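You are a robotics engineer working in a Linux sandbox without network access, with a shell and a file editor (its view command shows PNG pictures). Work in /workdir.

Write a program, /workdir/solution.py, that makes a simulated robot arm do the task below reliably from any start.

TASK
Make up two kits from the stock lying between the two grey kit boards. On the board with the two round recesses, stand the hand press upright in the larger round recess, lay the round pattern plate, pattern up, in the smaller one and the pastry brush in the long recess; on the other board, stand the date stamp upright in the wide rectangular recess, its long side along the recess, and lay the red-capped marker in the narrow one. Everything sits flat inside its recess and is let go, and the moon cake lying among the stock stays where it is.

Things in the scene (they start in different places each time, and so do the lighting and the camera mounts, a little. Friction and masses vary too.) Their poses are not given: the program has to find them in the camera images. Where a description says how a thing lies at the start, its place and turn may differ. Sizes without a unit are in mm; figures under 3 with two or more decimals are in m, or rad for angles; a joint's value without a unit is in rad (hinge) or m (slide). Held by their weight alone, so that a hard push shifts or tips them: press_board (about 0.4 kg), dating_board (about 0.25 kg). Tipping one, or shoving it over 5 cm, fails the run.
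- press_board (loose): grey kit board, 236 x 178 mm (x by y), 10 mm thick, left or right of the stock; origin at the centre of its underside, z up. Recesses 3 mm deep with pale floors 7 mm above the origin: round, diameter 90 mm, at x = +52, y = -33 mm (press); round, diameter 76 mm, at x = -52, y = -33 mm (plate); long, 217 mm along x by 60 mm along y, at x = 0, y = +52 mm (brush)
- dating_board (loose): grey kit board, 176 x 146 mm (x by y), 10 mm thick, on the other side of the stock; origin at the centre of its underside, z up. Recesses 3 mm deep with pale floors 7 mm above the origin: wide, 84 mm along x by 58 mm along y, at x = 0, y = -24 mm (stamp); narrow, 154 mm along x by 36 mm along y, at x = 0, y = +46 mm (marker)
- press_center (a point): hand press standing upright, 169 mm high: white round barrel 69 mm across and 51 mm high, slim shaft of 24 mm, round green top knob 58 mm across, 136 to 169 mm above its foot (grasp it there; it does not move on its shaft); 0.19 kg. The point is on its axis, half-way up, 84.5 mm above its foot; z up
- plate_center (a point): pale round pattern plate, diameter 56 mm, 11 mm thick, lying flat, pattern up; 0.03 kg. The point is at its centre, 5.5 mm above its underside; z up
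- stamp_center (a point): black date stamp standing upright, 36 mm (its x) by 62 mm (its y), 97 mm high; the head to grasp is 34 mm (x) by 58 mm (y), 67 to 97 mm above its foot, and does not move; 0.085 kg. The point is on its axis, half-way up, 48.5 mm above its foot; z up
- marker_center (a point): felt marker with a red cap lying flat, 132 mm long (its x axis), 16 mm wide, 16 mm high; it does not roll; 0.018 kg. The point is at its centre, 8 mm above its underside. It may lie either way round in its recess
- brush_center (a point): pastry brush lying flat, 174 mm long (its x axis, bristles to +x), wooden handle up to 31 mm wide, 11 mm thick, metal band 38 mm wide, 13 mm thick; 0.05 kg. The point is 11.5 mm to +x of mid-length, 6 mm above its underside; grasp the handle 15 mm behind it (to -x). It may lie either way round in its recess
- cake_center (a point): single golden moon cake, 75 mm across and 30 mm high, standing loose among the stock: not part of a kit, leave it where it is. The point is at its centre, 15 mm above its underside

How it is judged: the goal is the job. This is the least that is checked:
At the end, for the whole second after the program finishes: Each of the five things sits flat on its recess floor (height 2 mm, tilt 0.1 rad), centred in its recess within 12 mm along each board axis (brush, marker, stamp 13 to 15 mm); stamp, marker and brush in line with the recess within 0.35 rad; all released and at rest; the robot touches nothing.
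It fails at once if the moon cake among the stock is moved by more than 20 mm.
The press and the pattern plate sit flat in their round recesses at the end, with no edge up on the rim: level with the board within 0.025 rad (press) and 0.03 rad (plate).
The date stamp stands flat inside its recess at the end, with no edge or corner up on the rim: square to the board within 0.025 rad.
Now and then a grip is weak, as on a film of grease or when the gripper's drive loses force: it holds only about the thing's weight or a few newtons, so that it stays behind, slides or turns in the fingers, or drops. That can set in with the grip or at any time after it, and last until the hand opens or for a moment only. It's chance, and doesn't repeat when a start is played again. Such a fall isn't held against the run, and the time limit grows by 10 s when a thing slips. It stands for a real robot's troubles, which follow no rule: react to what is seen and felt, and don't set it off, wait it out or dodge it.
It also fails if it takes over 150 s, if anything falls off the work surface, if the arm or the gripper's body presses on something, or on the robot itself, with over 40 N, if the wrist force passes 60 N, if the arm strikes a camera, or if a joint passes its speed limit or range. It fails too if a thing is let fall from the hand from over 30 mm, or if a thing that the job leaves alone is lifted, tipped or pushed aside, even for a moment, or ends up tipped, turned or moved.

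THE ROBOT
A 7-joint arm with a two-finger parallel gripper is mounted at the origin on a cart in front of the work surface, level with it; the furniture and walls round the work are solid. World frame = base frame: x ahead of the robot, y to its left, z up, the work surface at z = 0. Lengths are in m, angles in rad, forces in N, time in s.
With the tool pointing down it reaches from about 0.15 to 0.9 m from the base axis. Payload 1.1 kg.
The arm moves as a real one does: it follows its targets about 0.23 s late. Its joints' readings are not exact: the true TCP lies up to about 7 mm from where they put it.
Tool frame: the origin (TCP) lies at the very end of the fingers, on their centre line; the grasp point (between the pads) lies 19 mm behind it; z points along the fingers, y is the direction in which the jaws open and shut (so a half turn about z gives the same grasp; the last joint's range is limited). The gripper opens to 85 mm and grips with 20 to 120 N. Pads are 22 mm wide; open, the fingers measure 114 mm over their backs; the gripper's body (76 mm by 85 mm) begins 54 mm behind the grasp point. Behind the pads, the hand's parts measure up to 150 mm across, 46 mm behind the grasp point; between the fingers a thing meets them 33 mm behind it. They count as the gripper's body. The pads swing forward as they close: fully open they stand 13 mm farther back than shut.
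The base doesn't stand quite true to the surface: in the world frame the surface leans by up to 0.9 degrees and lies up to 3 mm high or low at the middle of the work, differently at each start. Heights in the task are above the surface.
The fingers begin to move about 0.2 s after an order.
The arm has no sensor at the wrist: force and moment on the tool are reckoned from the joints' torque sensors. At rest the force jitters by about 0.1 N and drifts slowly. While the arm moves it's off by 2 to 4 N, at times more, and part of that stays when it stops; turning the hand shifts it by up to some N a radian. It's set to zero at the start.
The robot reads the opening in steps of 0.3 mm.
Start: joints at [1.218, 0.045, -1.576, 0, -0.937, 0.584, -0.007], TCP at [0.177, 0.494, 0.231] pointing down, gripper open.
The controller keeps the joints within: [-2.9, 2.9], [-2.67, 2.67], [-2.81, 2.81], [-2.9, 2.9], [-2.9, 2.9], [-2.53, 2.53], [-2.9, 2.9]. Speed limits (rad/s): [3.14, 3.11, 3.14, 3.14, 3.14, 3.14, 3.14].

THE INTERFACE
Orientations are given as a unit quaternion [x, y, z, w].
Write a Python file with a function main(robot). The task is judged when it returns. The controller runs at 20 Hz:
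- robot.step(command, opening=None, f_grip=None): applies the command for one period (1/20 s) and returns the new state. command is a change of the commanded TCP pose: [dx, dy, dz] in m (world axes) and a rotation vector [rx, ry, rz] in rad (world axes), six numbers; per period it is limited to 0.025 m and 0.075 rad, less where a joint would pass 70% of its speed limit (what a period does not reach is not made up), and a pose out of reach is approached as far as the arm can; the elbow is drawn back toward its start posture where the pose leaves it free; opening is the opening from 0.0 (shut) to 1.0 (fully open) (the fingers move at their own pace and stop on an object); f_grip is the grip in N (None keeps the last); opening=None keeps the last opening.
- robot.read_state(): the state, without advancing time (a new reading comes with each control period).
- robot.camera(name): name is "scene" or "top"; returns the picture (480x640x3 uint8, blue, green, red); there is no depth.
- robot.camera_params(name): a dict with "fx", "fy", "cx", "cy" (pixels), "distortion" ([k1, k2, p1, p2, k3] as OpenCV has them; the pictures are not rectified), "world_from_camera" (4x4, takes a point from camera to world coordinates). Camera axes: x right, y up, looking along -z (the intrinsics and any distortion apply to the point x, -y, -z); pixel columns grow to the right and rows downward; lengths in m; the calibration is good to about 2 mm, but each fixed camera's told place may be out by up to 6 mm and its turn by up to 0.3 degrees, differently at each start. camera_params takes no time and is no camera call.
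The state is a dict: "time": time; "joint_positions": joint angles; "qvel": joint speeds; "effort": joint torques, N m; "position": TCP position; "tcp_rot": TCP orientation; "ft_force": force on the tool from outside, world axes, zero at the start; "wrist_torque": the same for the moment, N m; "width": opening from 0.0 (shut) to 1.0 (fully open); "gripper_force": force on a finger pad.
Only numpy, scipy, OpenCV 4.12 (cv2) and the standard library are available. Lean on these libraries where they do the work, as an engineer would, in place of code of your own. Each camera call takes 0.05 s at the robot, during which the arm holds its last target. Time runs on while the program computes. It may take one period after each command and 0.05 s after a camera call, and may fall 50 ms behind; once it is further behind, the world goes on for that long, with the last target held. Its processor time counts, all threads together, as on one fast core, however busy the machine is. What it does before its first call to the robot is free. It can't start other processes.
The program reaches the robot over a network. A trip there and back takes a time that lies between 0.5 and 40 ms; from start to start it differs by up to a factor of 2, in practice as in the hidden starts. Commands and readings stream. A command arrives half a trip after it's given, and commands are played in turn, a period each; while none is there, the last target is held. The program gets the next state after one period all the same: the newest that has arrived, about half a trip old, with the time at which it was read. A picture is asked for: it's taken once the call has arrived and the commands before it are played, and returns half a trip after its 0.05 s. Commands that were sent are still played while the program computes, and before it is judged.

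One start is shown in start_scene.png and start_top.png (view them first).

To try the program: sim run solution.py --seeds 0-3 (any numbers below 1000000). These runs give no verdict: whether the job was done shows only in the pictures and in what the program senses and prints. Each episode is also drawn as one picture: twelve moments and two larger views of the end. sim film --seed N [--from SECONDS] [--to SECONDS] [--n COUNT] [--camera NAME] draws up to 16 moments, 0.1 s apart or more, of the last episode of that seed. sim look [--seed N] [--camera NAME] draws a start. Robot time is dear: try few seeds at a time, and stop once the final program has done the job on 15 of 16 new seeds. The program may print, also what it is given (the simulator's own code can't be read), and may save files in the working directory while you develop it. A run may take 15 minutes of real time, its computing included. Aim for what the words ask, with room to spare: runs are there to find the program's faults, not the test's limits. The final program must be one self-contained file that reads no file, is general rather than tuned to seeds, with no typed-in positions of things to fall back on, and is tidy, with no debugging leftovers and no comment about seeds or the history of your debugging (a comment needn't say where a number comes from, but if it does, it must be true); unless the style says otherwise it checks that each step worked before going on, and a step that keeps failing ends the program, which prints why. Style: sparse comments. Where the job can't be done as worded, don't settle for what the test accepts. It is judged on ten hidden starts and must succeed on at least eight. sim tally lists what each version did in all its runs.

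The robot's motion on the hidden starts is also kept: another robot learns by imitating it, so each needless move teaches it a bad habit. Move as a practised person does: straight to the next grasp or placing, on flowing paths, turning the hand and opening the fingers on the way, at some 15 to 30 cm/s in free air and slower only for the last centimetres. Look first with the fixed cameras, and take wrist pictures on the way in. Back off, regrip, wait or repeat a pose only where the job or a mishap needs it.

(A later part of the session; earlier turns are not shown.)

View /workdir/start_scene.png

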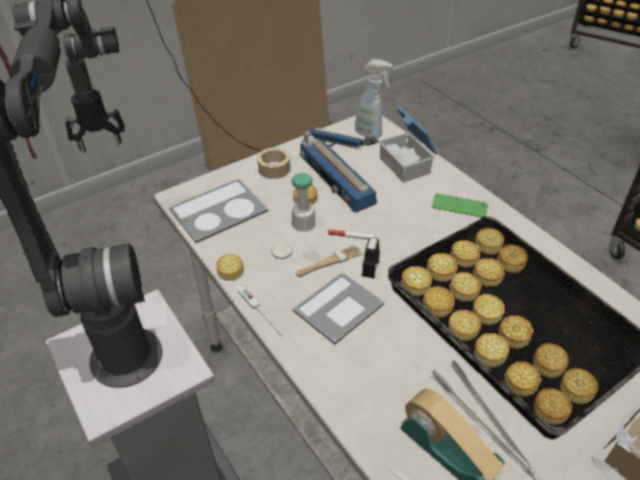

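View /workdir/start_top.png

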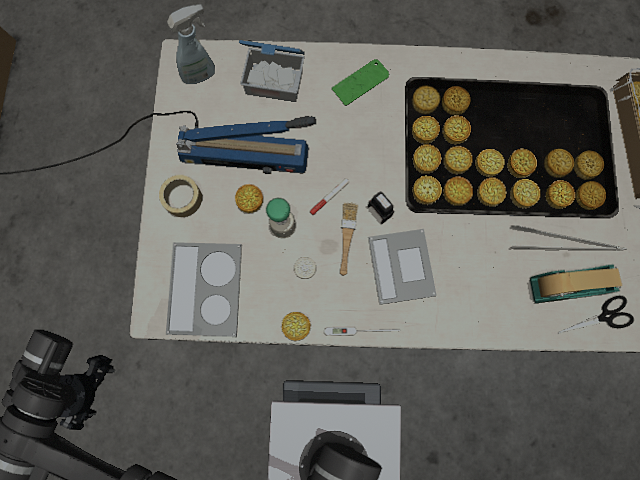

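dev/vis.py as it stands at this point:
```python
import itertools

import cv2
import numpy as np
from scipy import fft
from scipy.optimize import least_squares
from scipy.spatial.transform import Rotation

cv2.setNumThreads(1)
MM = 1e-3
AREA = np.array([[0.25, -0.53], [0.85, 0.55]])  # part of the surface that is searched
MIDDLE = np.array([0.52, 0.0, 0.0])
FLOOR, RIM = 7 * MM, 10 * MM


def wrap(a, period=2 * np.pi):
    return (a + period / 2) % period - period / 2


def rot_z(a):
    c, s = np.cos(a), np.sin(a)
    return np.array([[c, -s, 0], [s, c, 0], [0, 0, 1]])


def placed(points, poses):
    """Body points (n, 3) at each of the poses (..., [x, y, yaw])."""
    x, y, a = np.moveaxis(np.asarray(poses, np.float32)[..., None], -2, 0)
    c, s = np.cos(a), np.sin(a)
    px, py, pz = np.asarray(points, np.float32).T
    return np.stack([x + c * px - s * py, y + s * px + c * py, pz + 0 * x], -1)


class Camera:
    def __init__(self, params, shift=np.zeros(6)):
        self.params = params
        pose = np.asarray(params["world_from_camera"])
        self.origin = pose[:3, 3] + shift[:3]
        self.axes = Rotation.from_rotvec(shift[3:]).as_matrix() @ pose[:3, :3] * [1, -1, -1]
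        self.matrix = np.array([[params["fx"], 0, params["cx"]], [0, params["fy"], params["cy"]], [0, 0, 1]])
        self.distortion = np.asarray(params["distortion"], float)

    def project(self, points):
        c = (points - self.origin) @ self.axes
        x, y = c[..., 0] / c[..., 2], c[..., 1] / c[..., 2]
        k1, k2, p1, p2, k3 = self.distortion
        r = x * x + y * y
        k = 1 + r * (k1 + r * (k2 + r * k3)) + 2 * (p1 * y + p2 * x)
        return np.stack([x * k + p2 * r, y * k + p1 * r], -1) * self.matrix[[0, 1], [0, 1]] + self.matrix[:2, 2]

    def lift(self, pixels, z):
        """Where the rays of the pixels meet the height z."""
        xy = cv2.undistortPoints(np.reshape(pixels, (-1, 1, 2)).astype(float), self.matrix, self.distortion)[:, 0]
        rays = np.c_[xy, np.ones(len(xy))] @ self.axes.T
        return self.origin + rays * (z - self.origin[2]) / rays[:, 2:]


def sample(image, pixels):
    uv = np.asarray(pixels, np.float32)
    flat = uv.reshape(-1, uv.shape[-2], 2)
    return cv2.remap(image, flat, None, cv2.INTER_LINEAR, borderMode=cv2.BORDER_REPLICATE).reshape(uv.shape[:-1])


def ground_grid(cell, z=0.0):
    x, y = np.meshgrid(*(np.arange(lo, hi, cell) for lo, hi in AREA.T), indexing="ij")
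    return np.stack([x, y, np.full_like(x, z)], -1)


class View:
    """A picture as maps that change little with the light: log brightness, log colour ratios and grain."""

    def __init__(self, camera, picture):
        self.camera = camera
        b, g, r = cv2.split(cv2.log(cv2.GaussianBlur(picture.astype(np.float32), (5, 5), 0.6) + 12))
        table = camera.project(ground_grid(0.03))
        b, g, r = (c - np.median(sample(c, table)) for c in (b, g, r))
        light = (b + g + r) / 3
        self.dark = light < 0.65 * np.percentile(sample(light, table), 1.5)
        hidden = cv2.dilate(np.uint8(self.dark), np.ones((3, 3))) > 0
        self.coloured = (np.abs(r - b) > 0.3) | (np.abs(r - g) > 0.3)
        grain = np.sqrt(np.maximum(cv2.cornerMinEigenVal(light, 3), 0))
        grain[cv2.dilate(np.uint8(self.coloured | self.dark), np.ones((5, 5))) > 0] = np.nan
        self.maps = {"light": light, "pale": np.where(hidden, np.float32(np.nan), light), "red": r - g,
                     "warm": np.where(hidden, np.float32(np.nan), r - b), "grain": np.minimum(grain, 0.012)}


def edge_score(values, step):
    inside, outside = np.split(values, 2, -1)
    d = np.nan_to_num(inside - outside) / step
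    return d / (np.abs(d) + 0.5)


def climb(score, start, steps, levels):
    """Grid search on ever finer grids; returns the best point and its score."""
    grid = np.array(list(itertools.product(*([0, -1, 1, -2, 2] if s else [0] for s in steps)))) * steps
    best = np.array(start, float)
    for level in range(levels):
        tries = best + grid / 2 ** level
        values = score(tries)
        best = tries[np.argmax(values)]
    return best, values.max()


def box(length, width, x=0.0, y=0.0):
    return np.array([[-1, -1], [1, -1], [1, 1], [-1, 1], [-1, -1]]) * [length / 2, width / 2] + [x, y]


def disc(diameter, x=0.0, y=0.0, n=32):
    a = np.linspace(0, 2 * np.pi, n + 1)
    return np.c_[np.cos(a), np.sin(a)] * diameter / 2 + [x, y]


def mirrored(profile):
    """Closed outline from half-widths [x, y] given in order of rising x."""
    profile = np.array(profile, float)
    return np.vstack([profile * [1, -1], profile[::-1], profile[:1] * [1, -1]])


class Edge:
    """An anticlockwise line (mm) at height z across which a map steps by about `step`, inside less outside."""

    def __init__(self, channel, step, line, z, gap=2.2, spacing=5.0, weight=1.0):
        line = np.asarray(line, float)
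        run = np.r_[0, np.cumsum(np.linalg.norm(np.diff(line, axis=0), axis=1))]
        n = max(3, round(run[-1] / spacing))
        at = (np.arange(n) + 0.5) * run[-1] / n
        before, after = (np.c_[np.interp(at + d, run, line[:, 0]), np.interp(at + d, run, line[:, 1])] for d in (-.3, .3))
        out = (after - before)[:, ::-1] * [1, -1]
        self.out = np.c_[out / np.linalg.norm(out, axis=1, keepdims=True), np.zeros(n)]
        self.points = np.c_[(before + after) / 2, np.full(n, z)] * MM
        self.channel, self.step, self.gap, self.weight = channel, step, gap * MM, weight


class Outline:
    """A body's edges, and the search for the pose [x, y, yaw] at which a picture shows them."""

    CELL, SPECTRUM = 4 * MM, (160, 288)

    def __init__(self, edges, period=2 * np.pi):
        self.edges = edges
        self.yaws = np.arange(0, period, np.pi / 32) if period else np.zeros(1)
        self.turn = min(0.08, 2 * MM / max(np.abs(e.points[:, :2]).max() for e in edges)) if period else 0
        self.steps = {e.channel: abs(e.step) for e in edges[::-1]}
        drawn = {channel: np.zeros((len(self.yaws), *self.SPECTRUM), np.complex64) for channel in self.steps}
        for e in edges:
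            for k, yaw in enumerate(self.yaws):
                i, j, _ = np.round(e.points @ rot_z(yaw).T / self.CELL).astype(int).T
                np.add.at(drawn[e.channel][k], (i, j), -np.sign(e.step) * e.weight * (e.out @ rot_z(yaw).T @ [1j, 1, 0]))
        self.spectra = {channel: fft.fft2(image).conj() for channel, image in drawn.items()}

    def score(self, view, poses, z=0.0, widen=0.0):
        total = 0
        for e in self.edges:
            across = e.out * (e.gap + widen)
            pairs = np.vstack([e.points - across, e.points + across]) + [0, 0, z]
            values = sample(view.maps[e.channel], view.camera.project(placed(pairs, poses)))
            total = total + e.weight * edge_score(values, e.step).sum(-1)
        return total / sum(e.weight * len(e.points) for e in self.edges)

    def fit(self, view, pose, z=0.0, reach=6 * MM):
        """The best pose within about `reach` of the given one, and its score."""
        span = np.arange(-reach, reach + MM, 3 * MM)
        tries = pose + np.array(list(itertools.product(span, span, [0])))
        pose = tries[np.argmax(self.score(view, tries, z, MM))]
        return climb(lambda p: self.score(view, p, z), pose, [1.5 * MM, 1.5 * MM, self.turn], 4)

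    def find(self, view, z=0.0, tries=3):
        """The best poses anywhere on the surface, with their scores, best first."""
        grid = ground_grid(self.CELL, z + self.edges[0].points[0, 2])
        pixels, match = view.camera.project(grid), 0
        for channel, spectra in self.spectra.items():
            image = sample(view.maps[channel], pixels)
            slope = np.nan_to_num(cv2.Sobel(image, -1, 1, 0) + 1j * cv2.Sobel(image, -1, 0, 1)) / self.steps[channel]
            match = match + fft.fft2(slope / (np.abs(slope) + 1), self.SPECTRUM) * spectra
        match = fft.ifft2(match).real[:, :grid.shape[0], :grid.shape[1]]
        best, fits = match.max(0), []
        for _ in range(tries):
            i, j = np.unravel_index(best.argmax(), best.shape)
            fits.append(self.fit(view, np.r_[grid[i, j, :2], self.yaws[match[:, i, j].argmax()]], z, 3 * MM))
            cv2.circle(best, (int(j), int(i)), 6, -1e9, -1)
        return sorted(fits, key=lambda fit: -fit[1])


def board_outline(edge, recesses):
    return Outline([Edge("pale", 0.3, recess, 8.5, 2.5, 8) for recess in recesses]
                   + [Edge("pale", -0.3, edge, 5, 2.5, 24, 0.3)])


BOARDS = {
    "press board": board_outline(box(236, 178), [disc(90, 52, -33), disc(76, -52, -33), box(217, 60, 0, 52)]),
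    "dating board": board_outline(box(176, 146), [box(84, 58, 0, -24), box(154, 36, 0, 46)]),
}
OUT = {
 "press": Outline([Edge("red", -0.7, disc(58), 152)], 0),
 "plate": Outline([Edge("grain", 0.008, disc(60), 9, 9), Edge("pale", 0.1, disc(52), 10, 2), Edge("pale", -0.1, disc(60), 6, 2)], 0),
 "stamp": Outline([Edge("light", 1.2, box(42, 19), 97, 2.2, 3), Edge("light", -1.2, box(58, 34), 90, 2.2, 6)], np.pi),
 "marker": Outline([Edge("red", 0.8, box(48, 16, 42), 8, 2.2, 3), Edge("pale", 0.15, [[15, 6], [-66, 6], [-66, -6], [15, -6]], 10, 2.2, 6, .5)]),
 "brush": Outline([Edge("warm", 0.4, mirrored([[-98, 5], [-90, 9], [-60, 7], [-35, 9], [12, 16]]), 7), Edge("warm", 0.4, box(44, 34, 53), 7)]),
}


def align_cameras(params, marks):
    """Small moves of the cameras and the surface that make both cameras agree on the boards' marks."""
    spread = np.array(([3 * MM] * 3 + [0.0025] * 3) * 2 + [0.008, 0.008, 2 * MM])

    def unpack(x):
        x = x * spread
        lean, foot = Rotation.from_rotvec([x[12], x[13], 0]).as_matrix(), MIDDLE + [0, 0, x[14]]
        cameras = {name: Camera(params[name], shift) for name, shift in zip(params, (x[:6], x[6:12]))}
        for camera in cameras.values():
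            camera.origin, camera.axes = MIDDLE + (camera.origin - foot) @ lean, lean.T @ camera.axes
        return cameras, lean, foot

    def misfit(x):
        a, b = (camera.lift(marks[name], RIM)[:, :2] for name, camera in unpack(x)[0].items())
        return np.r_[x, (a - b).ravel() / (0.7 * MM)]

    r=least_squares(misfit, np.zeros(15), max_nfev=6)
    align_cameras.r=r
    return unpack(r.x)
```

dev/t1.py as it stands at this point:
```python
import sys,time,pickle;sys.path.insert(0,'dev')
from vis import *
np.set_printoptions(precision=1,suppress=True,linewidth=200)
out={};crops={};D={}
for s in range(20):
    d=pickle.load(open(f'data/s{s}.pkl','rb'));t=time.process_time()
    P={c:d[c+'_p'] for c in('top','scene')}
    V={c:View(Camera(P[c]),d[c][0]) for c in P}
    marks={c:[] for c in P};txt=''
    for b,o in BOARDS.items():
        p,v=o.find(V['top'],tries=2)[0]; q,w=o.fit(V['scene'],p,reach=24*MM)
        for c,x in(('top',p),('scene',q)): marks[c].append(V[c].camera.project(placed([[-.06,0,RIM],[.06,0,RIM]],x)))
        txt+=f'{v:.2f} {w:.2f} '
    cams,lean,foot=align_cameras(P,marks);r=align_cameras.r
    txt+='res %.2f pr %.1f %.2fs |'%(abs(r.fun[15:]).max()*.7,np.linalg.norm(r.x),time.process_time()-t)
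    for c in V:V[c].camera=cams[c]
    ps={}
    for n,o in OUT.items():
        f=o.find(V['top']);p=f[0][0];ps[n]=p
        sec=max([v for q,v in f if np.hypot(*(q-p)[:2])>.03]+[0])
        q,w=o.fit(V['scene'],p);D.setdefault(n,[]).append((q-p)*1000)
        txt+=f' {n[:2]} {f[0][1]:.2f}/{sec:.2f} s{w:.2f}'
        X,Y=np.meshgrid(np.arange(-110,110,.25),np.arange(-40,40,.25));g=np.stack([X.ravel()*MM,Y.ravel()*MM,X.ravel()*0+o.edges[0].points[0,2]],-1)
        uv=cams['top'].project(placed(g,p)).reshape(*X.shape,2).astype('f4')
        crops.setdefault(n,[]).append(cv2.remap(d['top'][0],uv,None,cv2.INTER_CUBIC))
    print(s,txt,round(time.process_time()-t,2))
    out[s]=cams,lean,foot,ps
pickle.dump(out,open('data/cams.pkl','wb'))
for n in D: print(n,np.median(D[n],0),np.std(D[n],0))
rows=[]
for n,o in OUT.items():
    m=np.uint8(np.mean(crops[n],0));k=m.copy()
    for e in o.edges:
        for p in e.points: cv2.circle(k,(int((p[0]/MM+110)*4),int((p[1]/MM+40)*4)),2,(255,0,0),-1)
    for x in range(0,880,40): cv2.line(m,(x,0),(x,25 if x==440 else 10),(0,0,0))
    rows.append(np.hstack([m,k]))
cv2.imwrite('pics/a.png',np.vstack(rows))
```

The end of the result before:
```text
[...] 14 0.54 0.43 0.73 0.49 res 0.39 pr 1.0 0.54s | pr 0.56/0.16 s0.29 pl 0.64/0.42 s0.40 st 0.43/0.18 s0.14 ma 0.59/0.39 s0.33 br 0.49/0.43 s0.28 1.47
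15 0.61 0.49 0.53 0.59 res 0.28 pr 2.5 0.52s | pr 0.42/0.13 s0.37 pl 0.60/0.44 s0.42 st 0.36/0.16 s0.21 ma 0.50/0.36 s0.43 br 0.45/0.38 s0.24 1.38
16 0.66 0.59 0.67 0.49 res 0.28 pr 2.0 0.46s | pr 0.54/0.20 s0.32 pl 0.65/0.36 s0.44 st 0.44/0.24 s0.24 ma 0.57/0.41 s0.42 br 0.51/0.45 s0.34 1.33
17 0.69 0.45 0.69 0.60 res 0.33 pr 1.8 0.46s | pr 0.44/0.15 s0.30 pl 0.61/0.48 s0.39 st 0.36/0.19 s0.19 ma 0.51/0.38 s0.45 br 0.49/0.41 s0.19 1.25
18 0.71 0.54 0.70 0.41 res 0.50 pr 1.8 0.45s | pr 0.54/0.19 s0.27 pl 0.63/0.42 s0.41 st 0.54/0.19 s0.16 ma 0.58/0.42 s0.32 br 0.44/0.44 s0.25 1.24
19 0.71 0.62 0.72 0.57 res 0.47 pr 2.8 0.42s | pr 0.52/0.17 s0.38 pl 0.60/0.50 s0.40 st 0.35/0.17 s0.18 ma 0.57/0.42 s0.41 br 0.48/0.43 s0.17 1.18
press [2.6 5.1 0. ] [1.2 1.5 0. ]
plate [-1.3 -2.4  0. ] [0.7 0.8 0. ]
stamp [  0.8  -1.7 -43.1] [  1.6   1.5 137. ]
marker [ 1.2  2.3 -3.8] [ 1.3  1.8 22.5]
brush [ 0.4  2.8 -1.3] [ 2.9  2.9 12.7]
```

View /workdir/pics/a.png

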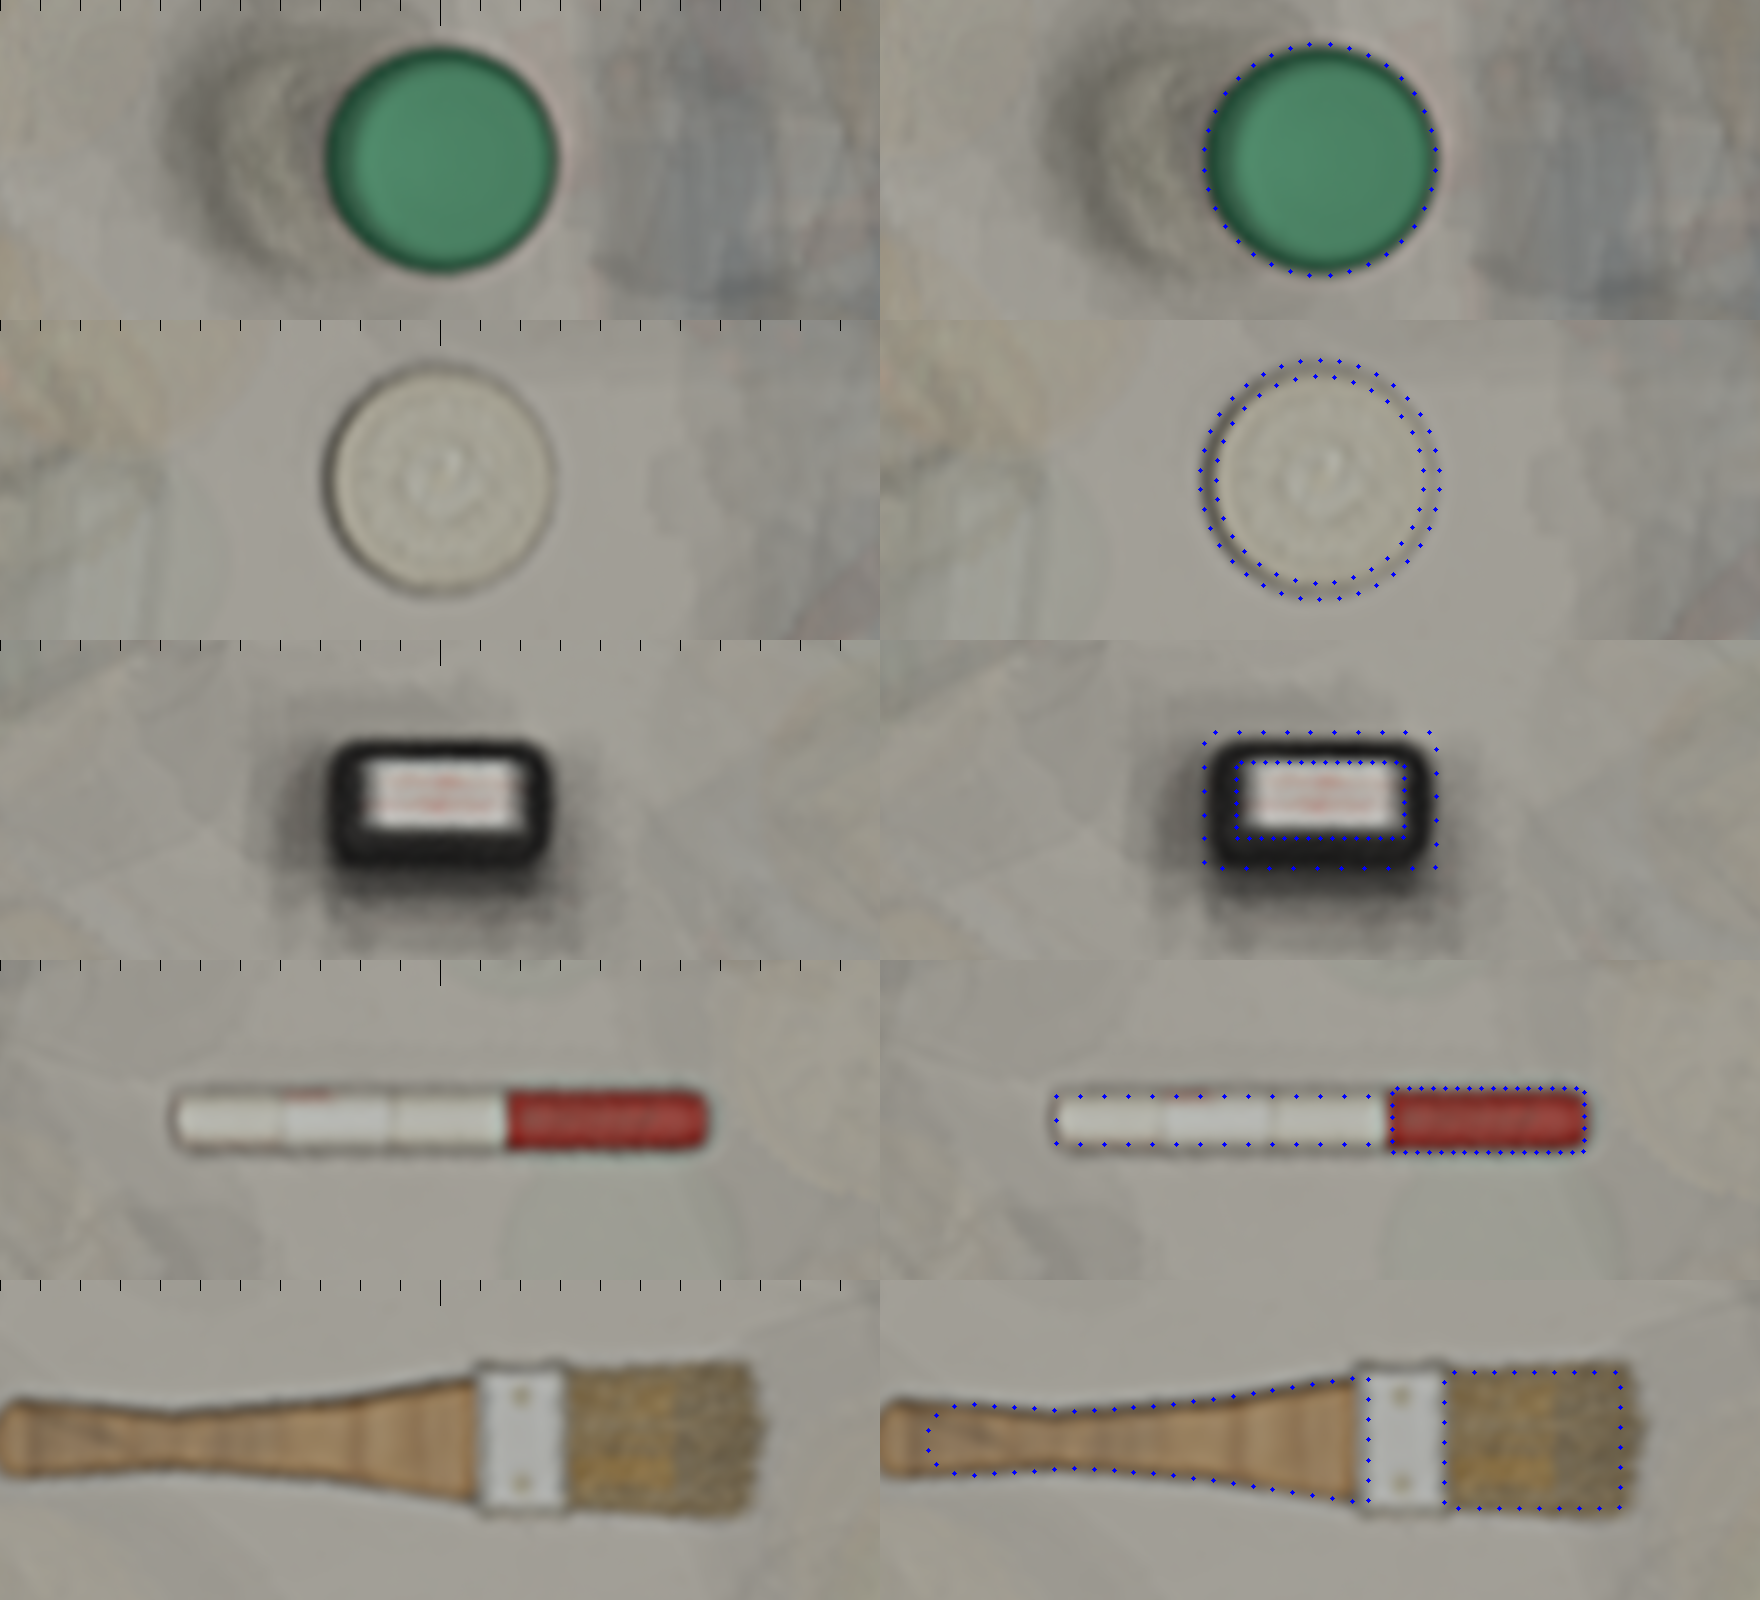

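```bash
cd /workdir; python3 - <<'E'
s=open('dev/vis.py').read()
a=s.index('OUT = {');b=s.index('def align_cameras')
s=s[:a]+'''OUT = {
 "press": Outline([Edge("red", -0.5, disc(58), 154)], 0, [("red", -2, -0.2, disc(40, n=12), 160)]),
 "plate": Outline([Edge("grain", 0.008, disc(60), 9, 9), Edge("pale", 0.1, disc(52), 11, 2), Edge("pale", -0.1, disc(60), 7, 2)], 0,
    [("grain", 0.0015, 1, np.vstack([disc(38, n=14), disc(20, n=8)]), 11), ("rough", 0, 0.07, np.vstack([disc(34, n=14), disc(18, n=8)]), 11)]),
 "stamp": Outline([Edge("light", 0.9, box(38, 16.5), 97, 2.2, 3), Edge("light", -0.9, box(56, 31), 93, 2.2, 6, .5)], np.pi,
    [("light", -4, -0.4, box(47, 25), 97)]),
 "marker": Outline([Edge("red", 0.6, box(50, 15, 41), 9, 2.2, 3), Edge("pale", 0.15, [[13, 6], [-65, 6], [-65, -6], [13, -6]], 11, 2.2, 6, .5)], 2*np.pi,
    [("red", 0.4, 3, along(20, 60), 14), ("red", -0.15, 0.15, along(-60, 10), 14)]),
 "brush": Outline([Edge("warm", 0.3, mirrored([[-98.5, 7], [-93, 10], [-56, 7], [-15, 10.5], [21, 15.5]]), 8), Edge("warm", 0.3, box(47, 38, 67), 7)], 2*np.pi,
    [("warm", 0.15, 0.9, along(-90, 15), 11), ("warm", -0.2, 0.2, along(27, 37), 13)]),
}


'''+s[b:]
s=s.replace('''def mirrored''','''def along(x0, x1):
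    return np.c_[np.linspace(x0, x1, 12), np.zeros(12)]


def mirrored''')
s=s.replace('''period=2 * np.pi):
        self.edges = edges''','''period=2 * np.pi, patches=()):
        self.edges, self.patches = edges, patches''')
s=s.replace('''        return climb(lambda p: self.score(view, p, z), pose, [1.5 * MM, 1.5 * MM, self.turn], 4)
''','''        pose, score = climb(lambda p: self.score(view, p, z), pose, [1.5 * MM, 1.5 * MM, self.turn], 4)
        for channel, low, high, spots, height in self.patches:
            spots = np.c_[spots, np.full(len(spots), height)] * MM + [0, 0, z]
            values = sample(view.maps[channel], view.camera.project(placed(spots, pose)))
            score *= 0.3 + 0.7 * np.mean((values > low) & (values < high))
        return pose, score
''')
s=s.replace('''"grain": np.minimum(grain, 0.012)}''','''"grain": np.minimum(grain, 0.012),
                     "rough": np.abs(light - cv2.blur(light, (9, 9)))}''')
open('dev/vis.py','w').write(s)
s=open('dev/t1.py').read()
s=s.replace("        q,w=o.fit(V['scene'],p);","""        if n=='press':
            e=[]
            for c in V:
                u=V[c].camera.project(np.r_[p[:2],.154]).astype(int);m=V[c].maps['red'][u[1]-20:u[1]+21,u[0]-20:u[0]+21];m=m<m.min()*.4
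                e.append(np.argwhere(m).mean(0)[::-1]+u-20)
            zs=np.arange(.13,.18,.0005);er=[np.linalg.norm(cams['top'].lift(e[0],z)-cams['scene'].lift(e[1],z)) for z in zs]
            D.setdefault('knobz',[]).append([zs[np.argmin(er)]*1000,min(er)*1000])
        q,w=o.fit(V['scene'],p);""")
open('dev/t1.py','w').write(s)
E
export OMP_NUM_THREADS=1 OPENBLAS_NUM_THREADS=1; python3 dev/t1.py
```

View /workdir/pics/a.png

```text
0 0.72 0.46 0.74 0.58 res 0.23 pr 2.0 0.49s | pr 0.63/0.18 s0.32 pl 0.61/0.15 s0.37 st 0.65/0.30 s0.15 ma 0.62/0.50 s0.12 br 0.62/0.13 s0.36 1.34
1 0.71 0.61 0.71 0.48 res 0.50 pr 1.9 0.44s | pr 0.62/0.20 s0.29 pl 0.59/0.13 s0.41 st 0.49/0.33 s0.10 ma 0.66/0.35 s0.37 br 0.63/0.13 s0.44 1.21
2 0.68 0.46 0.74 0.56 res 0.23 pr 1.9 0.44s | pr 0.61/0.18 s0.41 pl 0.56/0.14 s0.28 st 0.65/0.36 s0.24 ma 0.65/0.48 s0.40 br 0.62/0.13 s0.39 1.22
3 0.65 0.56 0.64 0.48 res 0.48 pr 1.0 0.42s | pr 0.61/0.20 s0.30 pl 0.61/0.12 s0.39 st 0.32/0.31 s0.10 ma 0.61/0.45 s0.41 br 0.61/0.13 s0.43 1.16
4 0.69 0.49 0.68 0.58 res 0.48 pr 2.4 0.38s | pr 0.63/0.22 s0.30 pl 0.51/0.10 s0.07 st 0.58/0.33 s0.22 ma 0.64/0.51 s0.12 br 0.62/0.33 s0.41 1.13
5 0.64 0.58 0.66 0.46 res 0.52 pr 2.6 0.40s | pr 0.62/0.18 s0.27 pl 0.57/0.10 s0.34 st 0.50/0.34 s0.23 ma 0.61/0.47 s0.35 br 0.63/0.43 s0.43 1.19
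6 0.63 0.48 0.59 0.54 res 0.14 pr 1.3 0.44s | pr 0.53/0.14 s0.34 pl 0.61/0.12 s0.34 st 0.29/0.28 s0.23 ma 0.57/0.43 s0.12 br 0.58/0.26 s0.39 1.26
7 0.73 0.60 0.72 0.49 res 0.42 pr 2.2 0.48s | pr 0.64/0.19 s0.38 pl 0.63/0.11 s0.36 st 0.45/0.37 s0.26 ma 0.68/0.51 s0.35 br 0.63/0.13 s0.40 1.26
8 0.59 0.39 0.61 0.51 res 0.20 pr 1.3 0.44s | pr 0.62/0.19 s0.31 pl 0.59/0.13 s0.39 st 0.57/0.33 s0.12 ma 0.64/0.54 s0.39 br 0.63/0.26 s0.35 1.22
9 0.62 0.55 0.60 0.47 res 0.19 pr 1.8 0.44s | pr 0.61/0.19 s0.38 pl 0.56/0.13 s0.08 st 0.60/0.35 s0.20 ma 0.63/0.48 s0.41 br 0.62/0.13 s0.46 1.31
10 0.69 0.47 0.68 0.58 res 0.48 pr 1.8 0.49s | pr 0.57/0.17 s0.36 pl 0.58/0.13 s0.35 st 0.29/0.22 s0.09 ma 0.58/0.43 s0.11 br 0.59/0.13 s0.26 1.3
11 0.74 0.54 0.73 0.61 res 0.20 pr 1.0 0.45s | pr 0.62/0.18 s0.30 pl 0.54/0.10 s0.28 st 0.66/0.32 s0.26 ma 0.42/0.10 s0.04 br 0.62/0.13 s0.46 1.26
12 0.71 0.64 0.71 0.51 res 0.33 pr 2.1 0.46s | pr 0.66/0.18 s0.29 pl 0.62/0.12 s0.24 st 0.38/0.35 s0.22 ma 0.64/0.47 s0.30 br 0.62/0.13 s0.45 1.3
13 0.70 0.62 0.71 0.52 res 0.20 pr 0.7 0.45s | pr 0.55/0.15 s0.34 pl 0.56/0.11 s0.38 st 0.54/0.27 s0.22 ma 0.59/0.46 s0.46 br 0.40/0.12 s0.18 1.22
14 0.54 0.43 0.73 0.49 res 0.39 pr 1.0 0.41s | pr 0.64/0.18 s0.36 pl 0.60/0.13 s0.39 st 0.32/0.28 s0.13 ma 0.66/0.39 s0.11 br 0.61/0.13 s0.38 1.26
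15 0.61 0.49 0.53 0.59 res 0.28 pr 2.5 0.46s | pr 0.50/0.12 s0.44 pl 0.60/0.13 s0.40 st 0.49/0.26 s0.24 ma 0.53/0.43 s0.46 br 0.57/0.38 s0.22 1.29
16 0.66 0.59 0.67 0.49 res 0.28 pr 2.0 0.40s | pr 0.62/0.19 s0.39 pl 0.63/0.10 s0.39 st 0.34/0.31 s0.05 ma 0.65/0.48 s0.44 br 0.63/0.14 s0.42 1.14
17 0.69 0.45 0.69 0.60 res 0.33 pr 1.8 0.45s | pr 0.52/0.15 s0.37 pl 0.59/0.15 s0.36 st 0.30/0.29 s0.12 ma 0.59/0.45 s0.46 br 0.57/0.40 s0.17 1.26
18 0.71 0.54 0.70 0.41 res 0.50 pr 1.8 0.43s | pr 0.62/0.18 s0.34 pl 0.63/0.12 s0.38 st 0.45/0.30 s0.17 ma 0.64/0.45 s0.15 br 0.52/0.13 s0.31 1.25
19 0.71 0.62 0.72 0.57 res 0.47 pr 2.8 0.46s | pr 0.61/0.12 s0.46 pl 0.58/0.15 s0.39 st 0.36/0.27 s0.18 ma 0.64/0.49 s0.44 br 0.59/0.12 s0.04 1.33
knobz [158.    4.2] [7.  7.4]
press [2.  3.2 0. ] [1.2 1.5 0. ]
plate [-1.4 -3.3  0. ] [0.7 0.8 0. ]
stamp [ -0.1  -2.1 -26.8] [ 2.4  2.3 93.8]
marker [ 1.6  1.2 -1.9] [ 1.2  2.2 11.4]
brush [0.4 1.4 0. ] [ 2.1  1.8 10.7]
```

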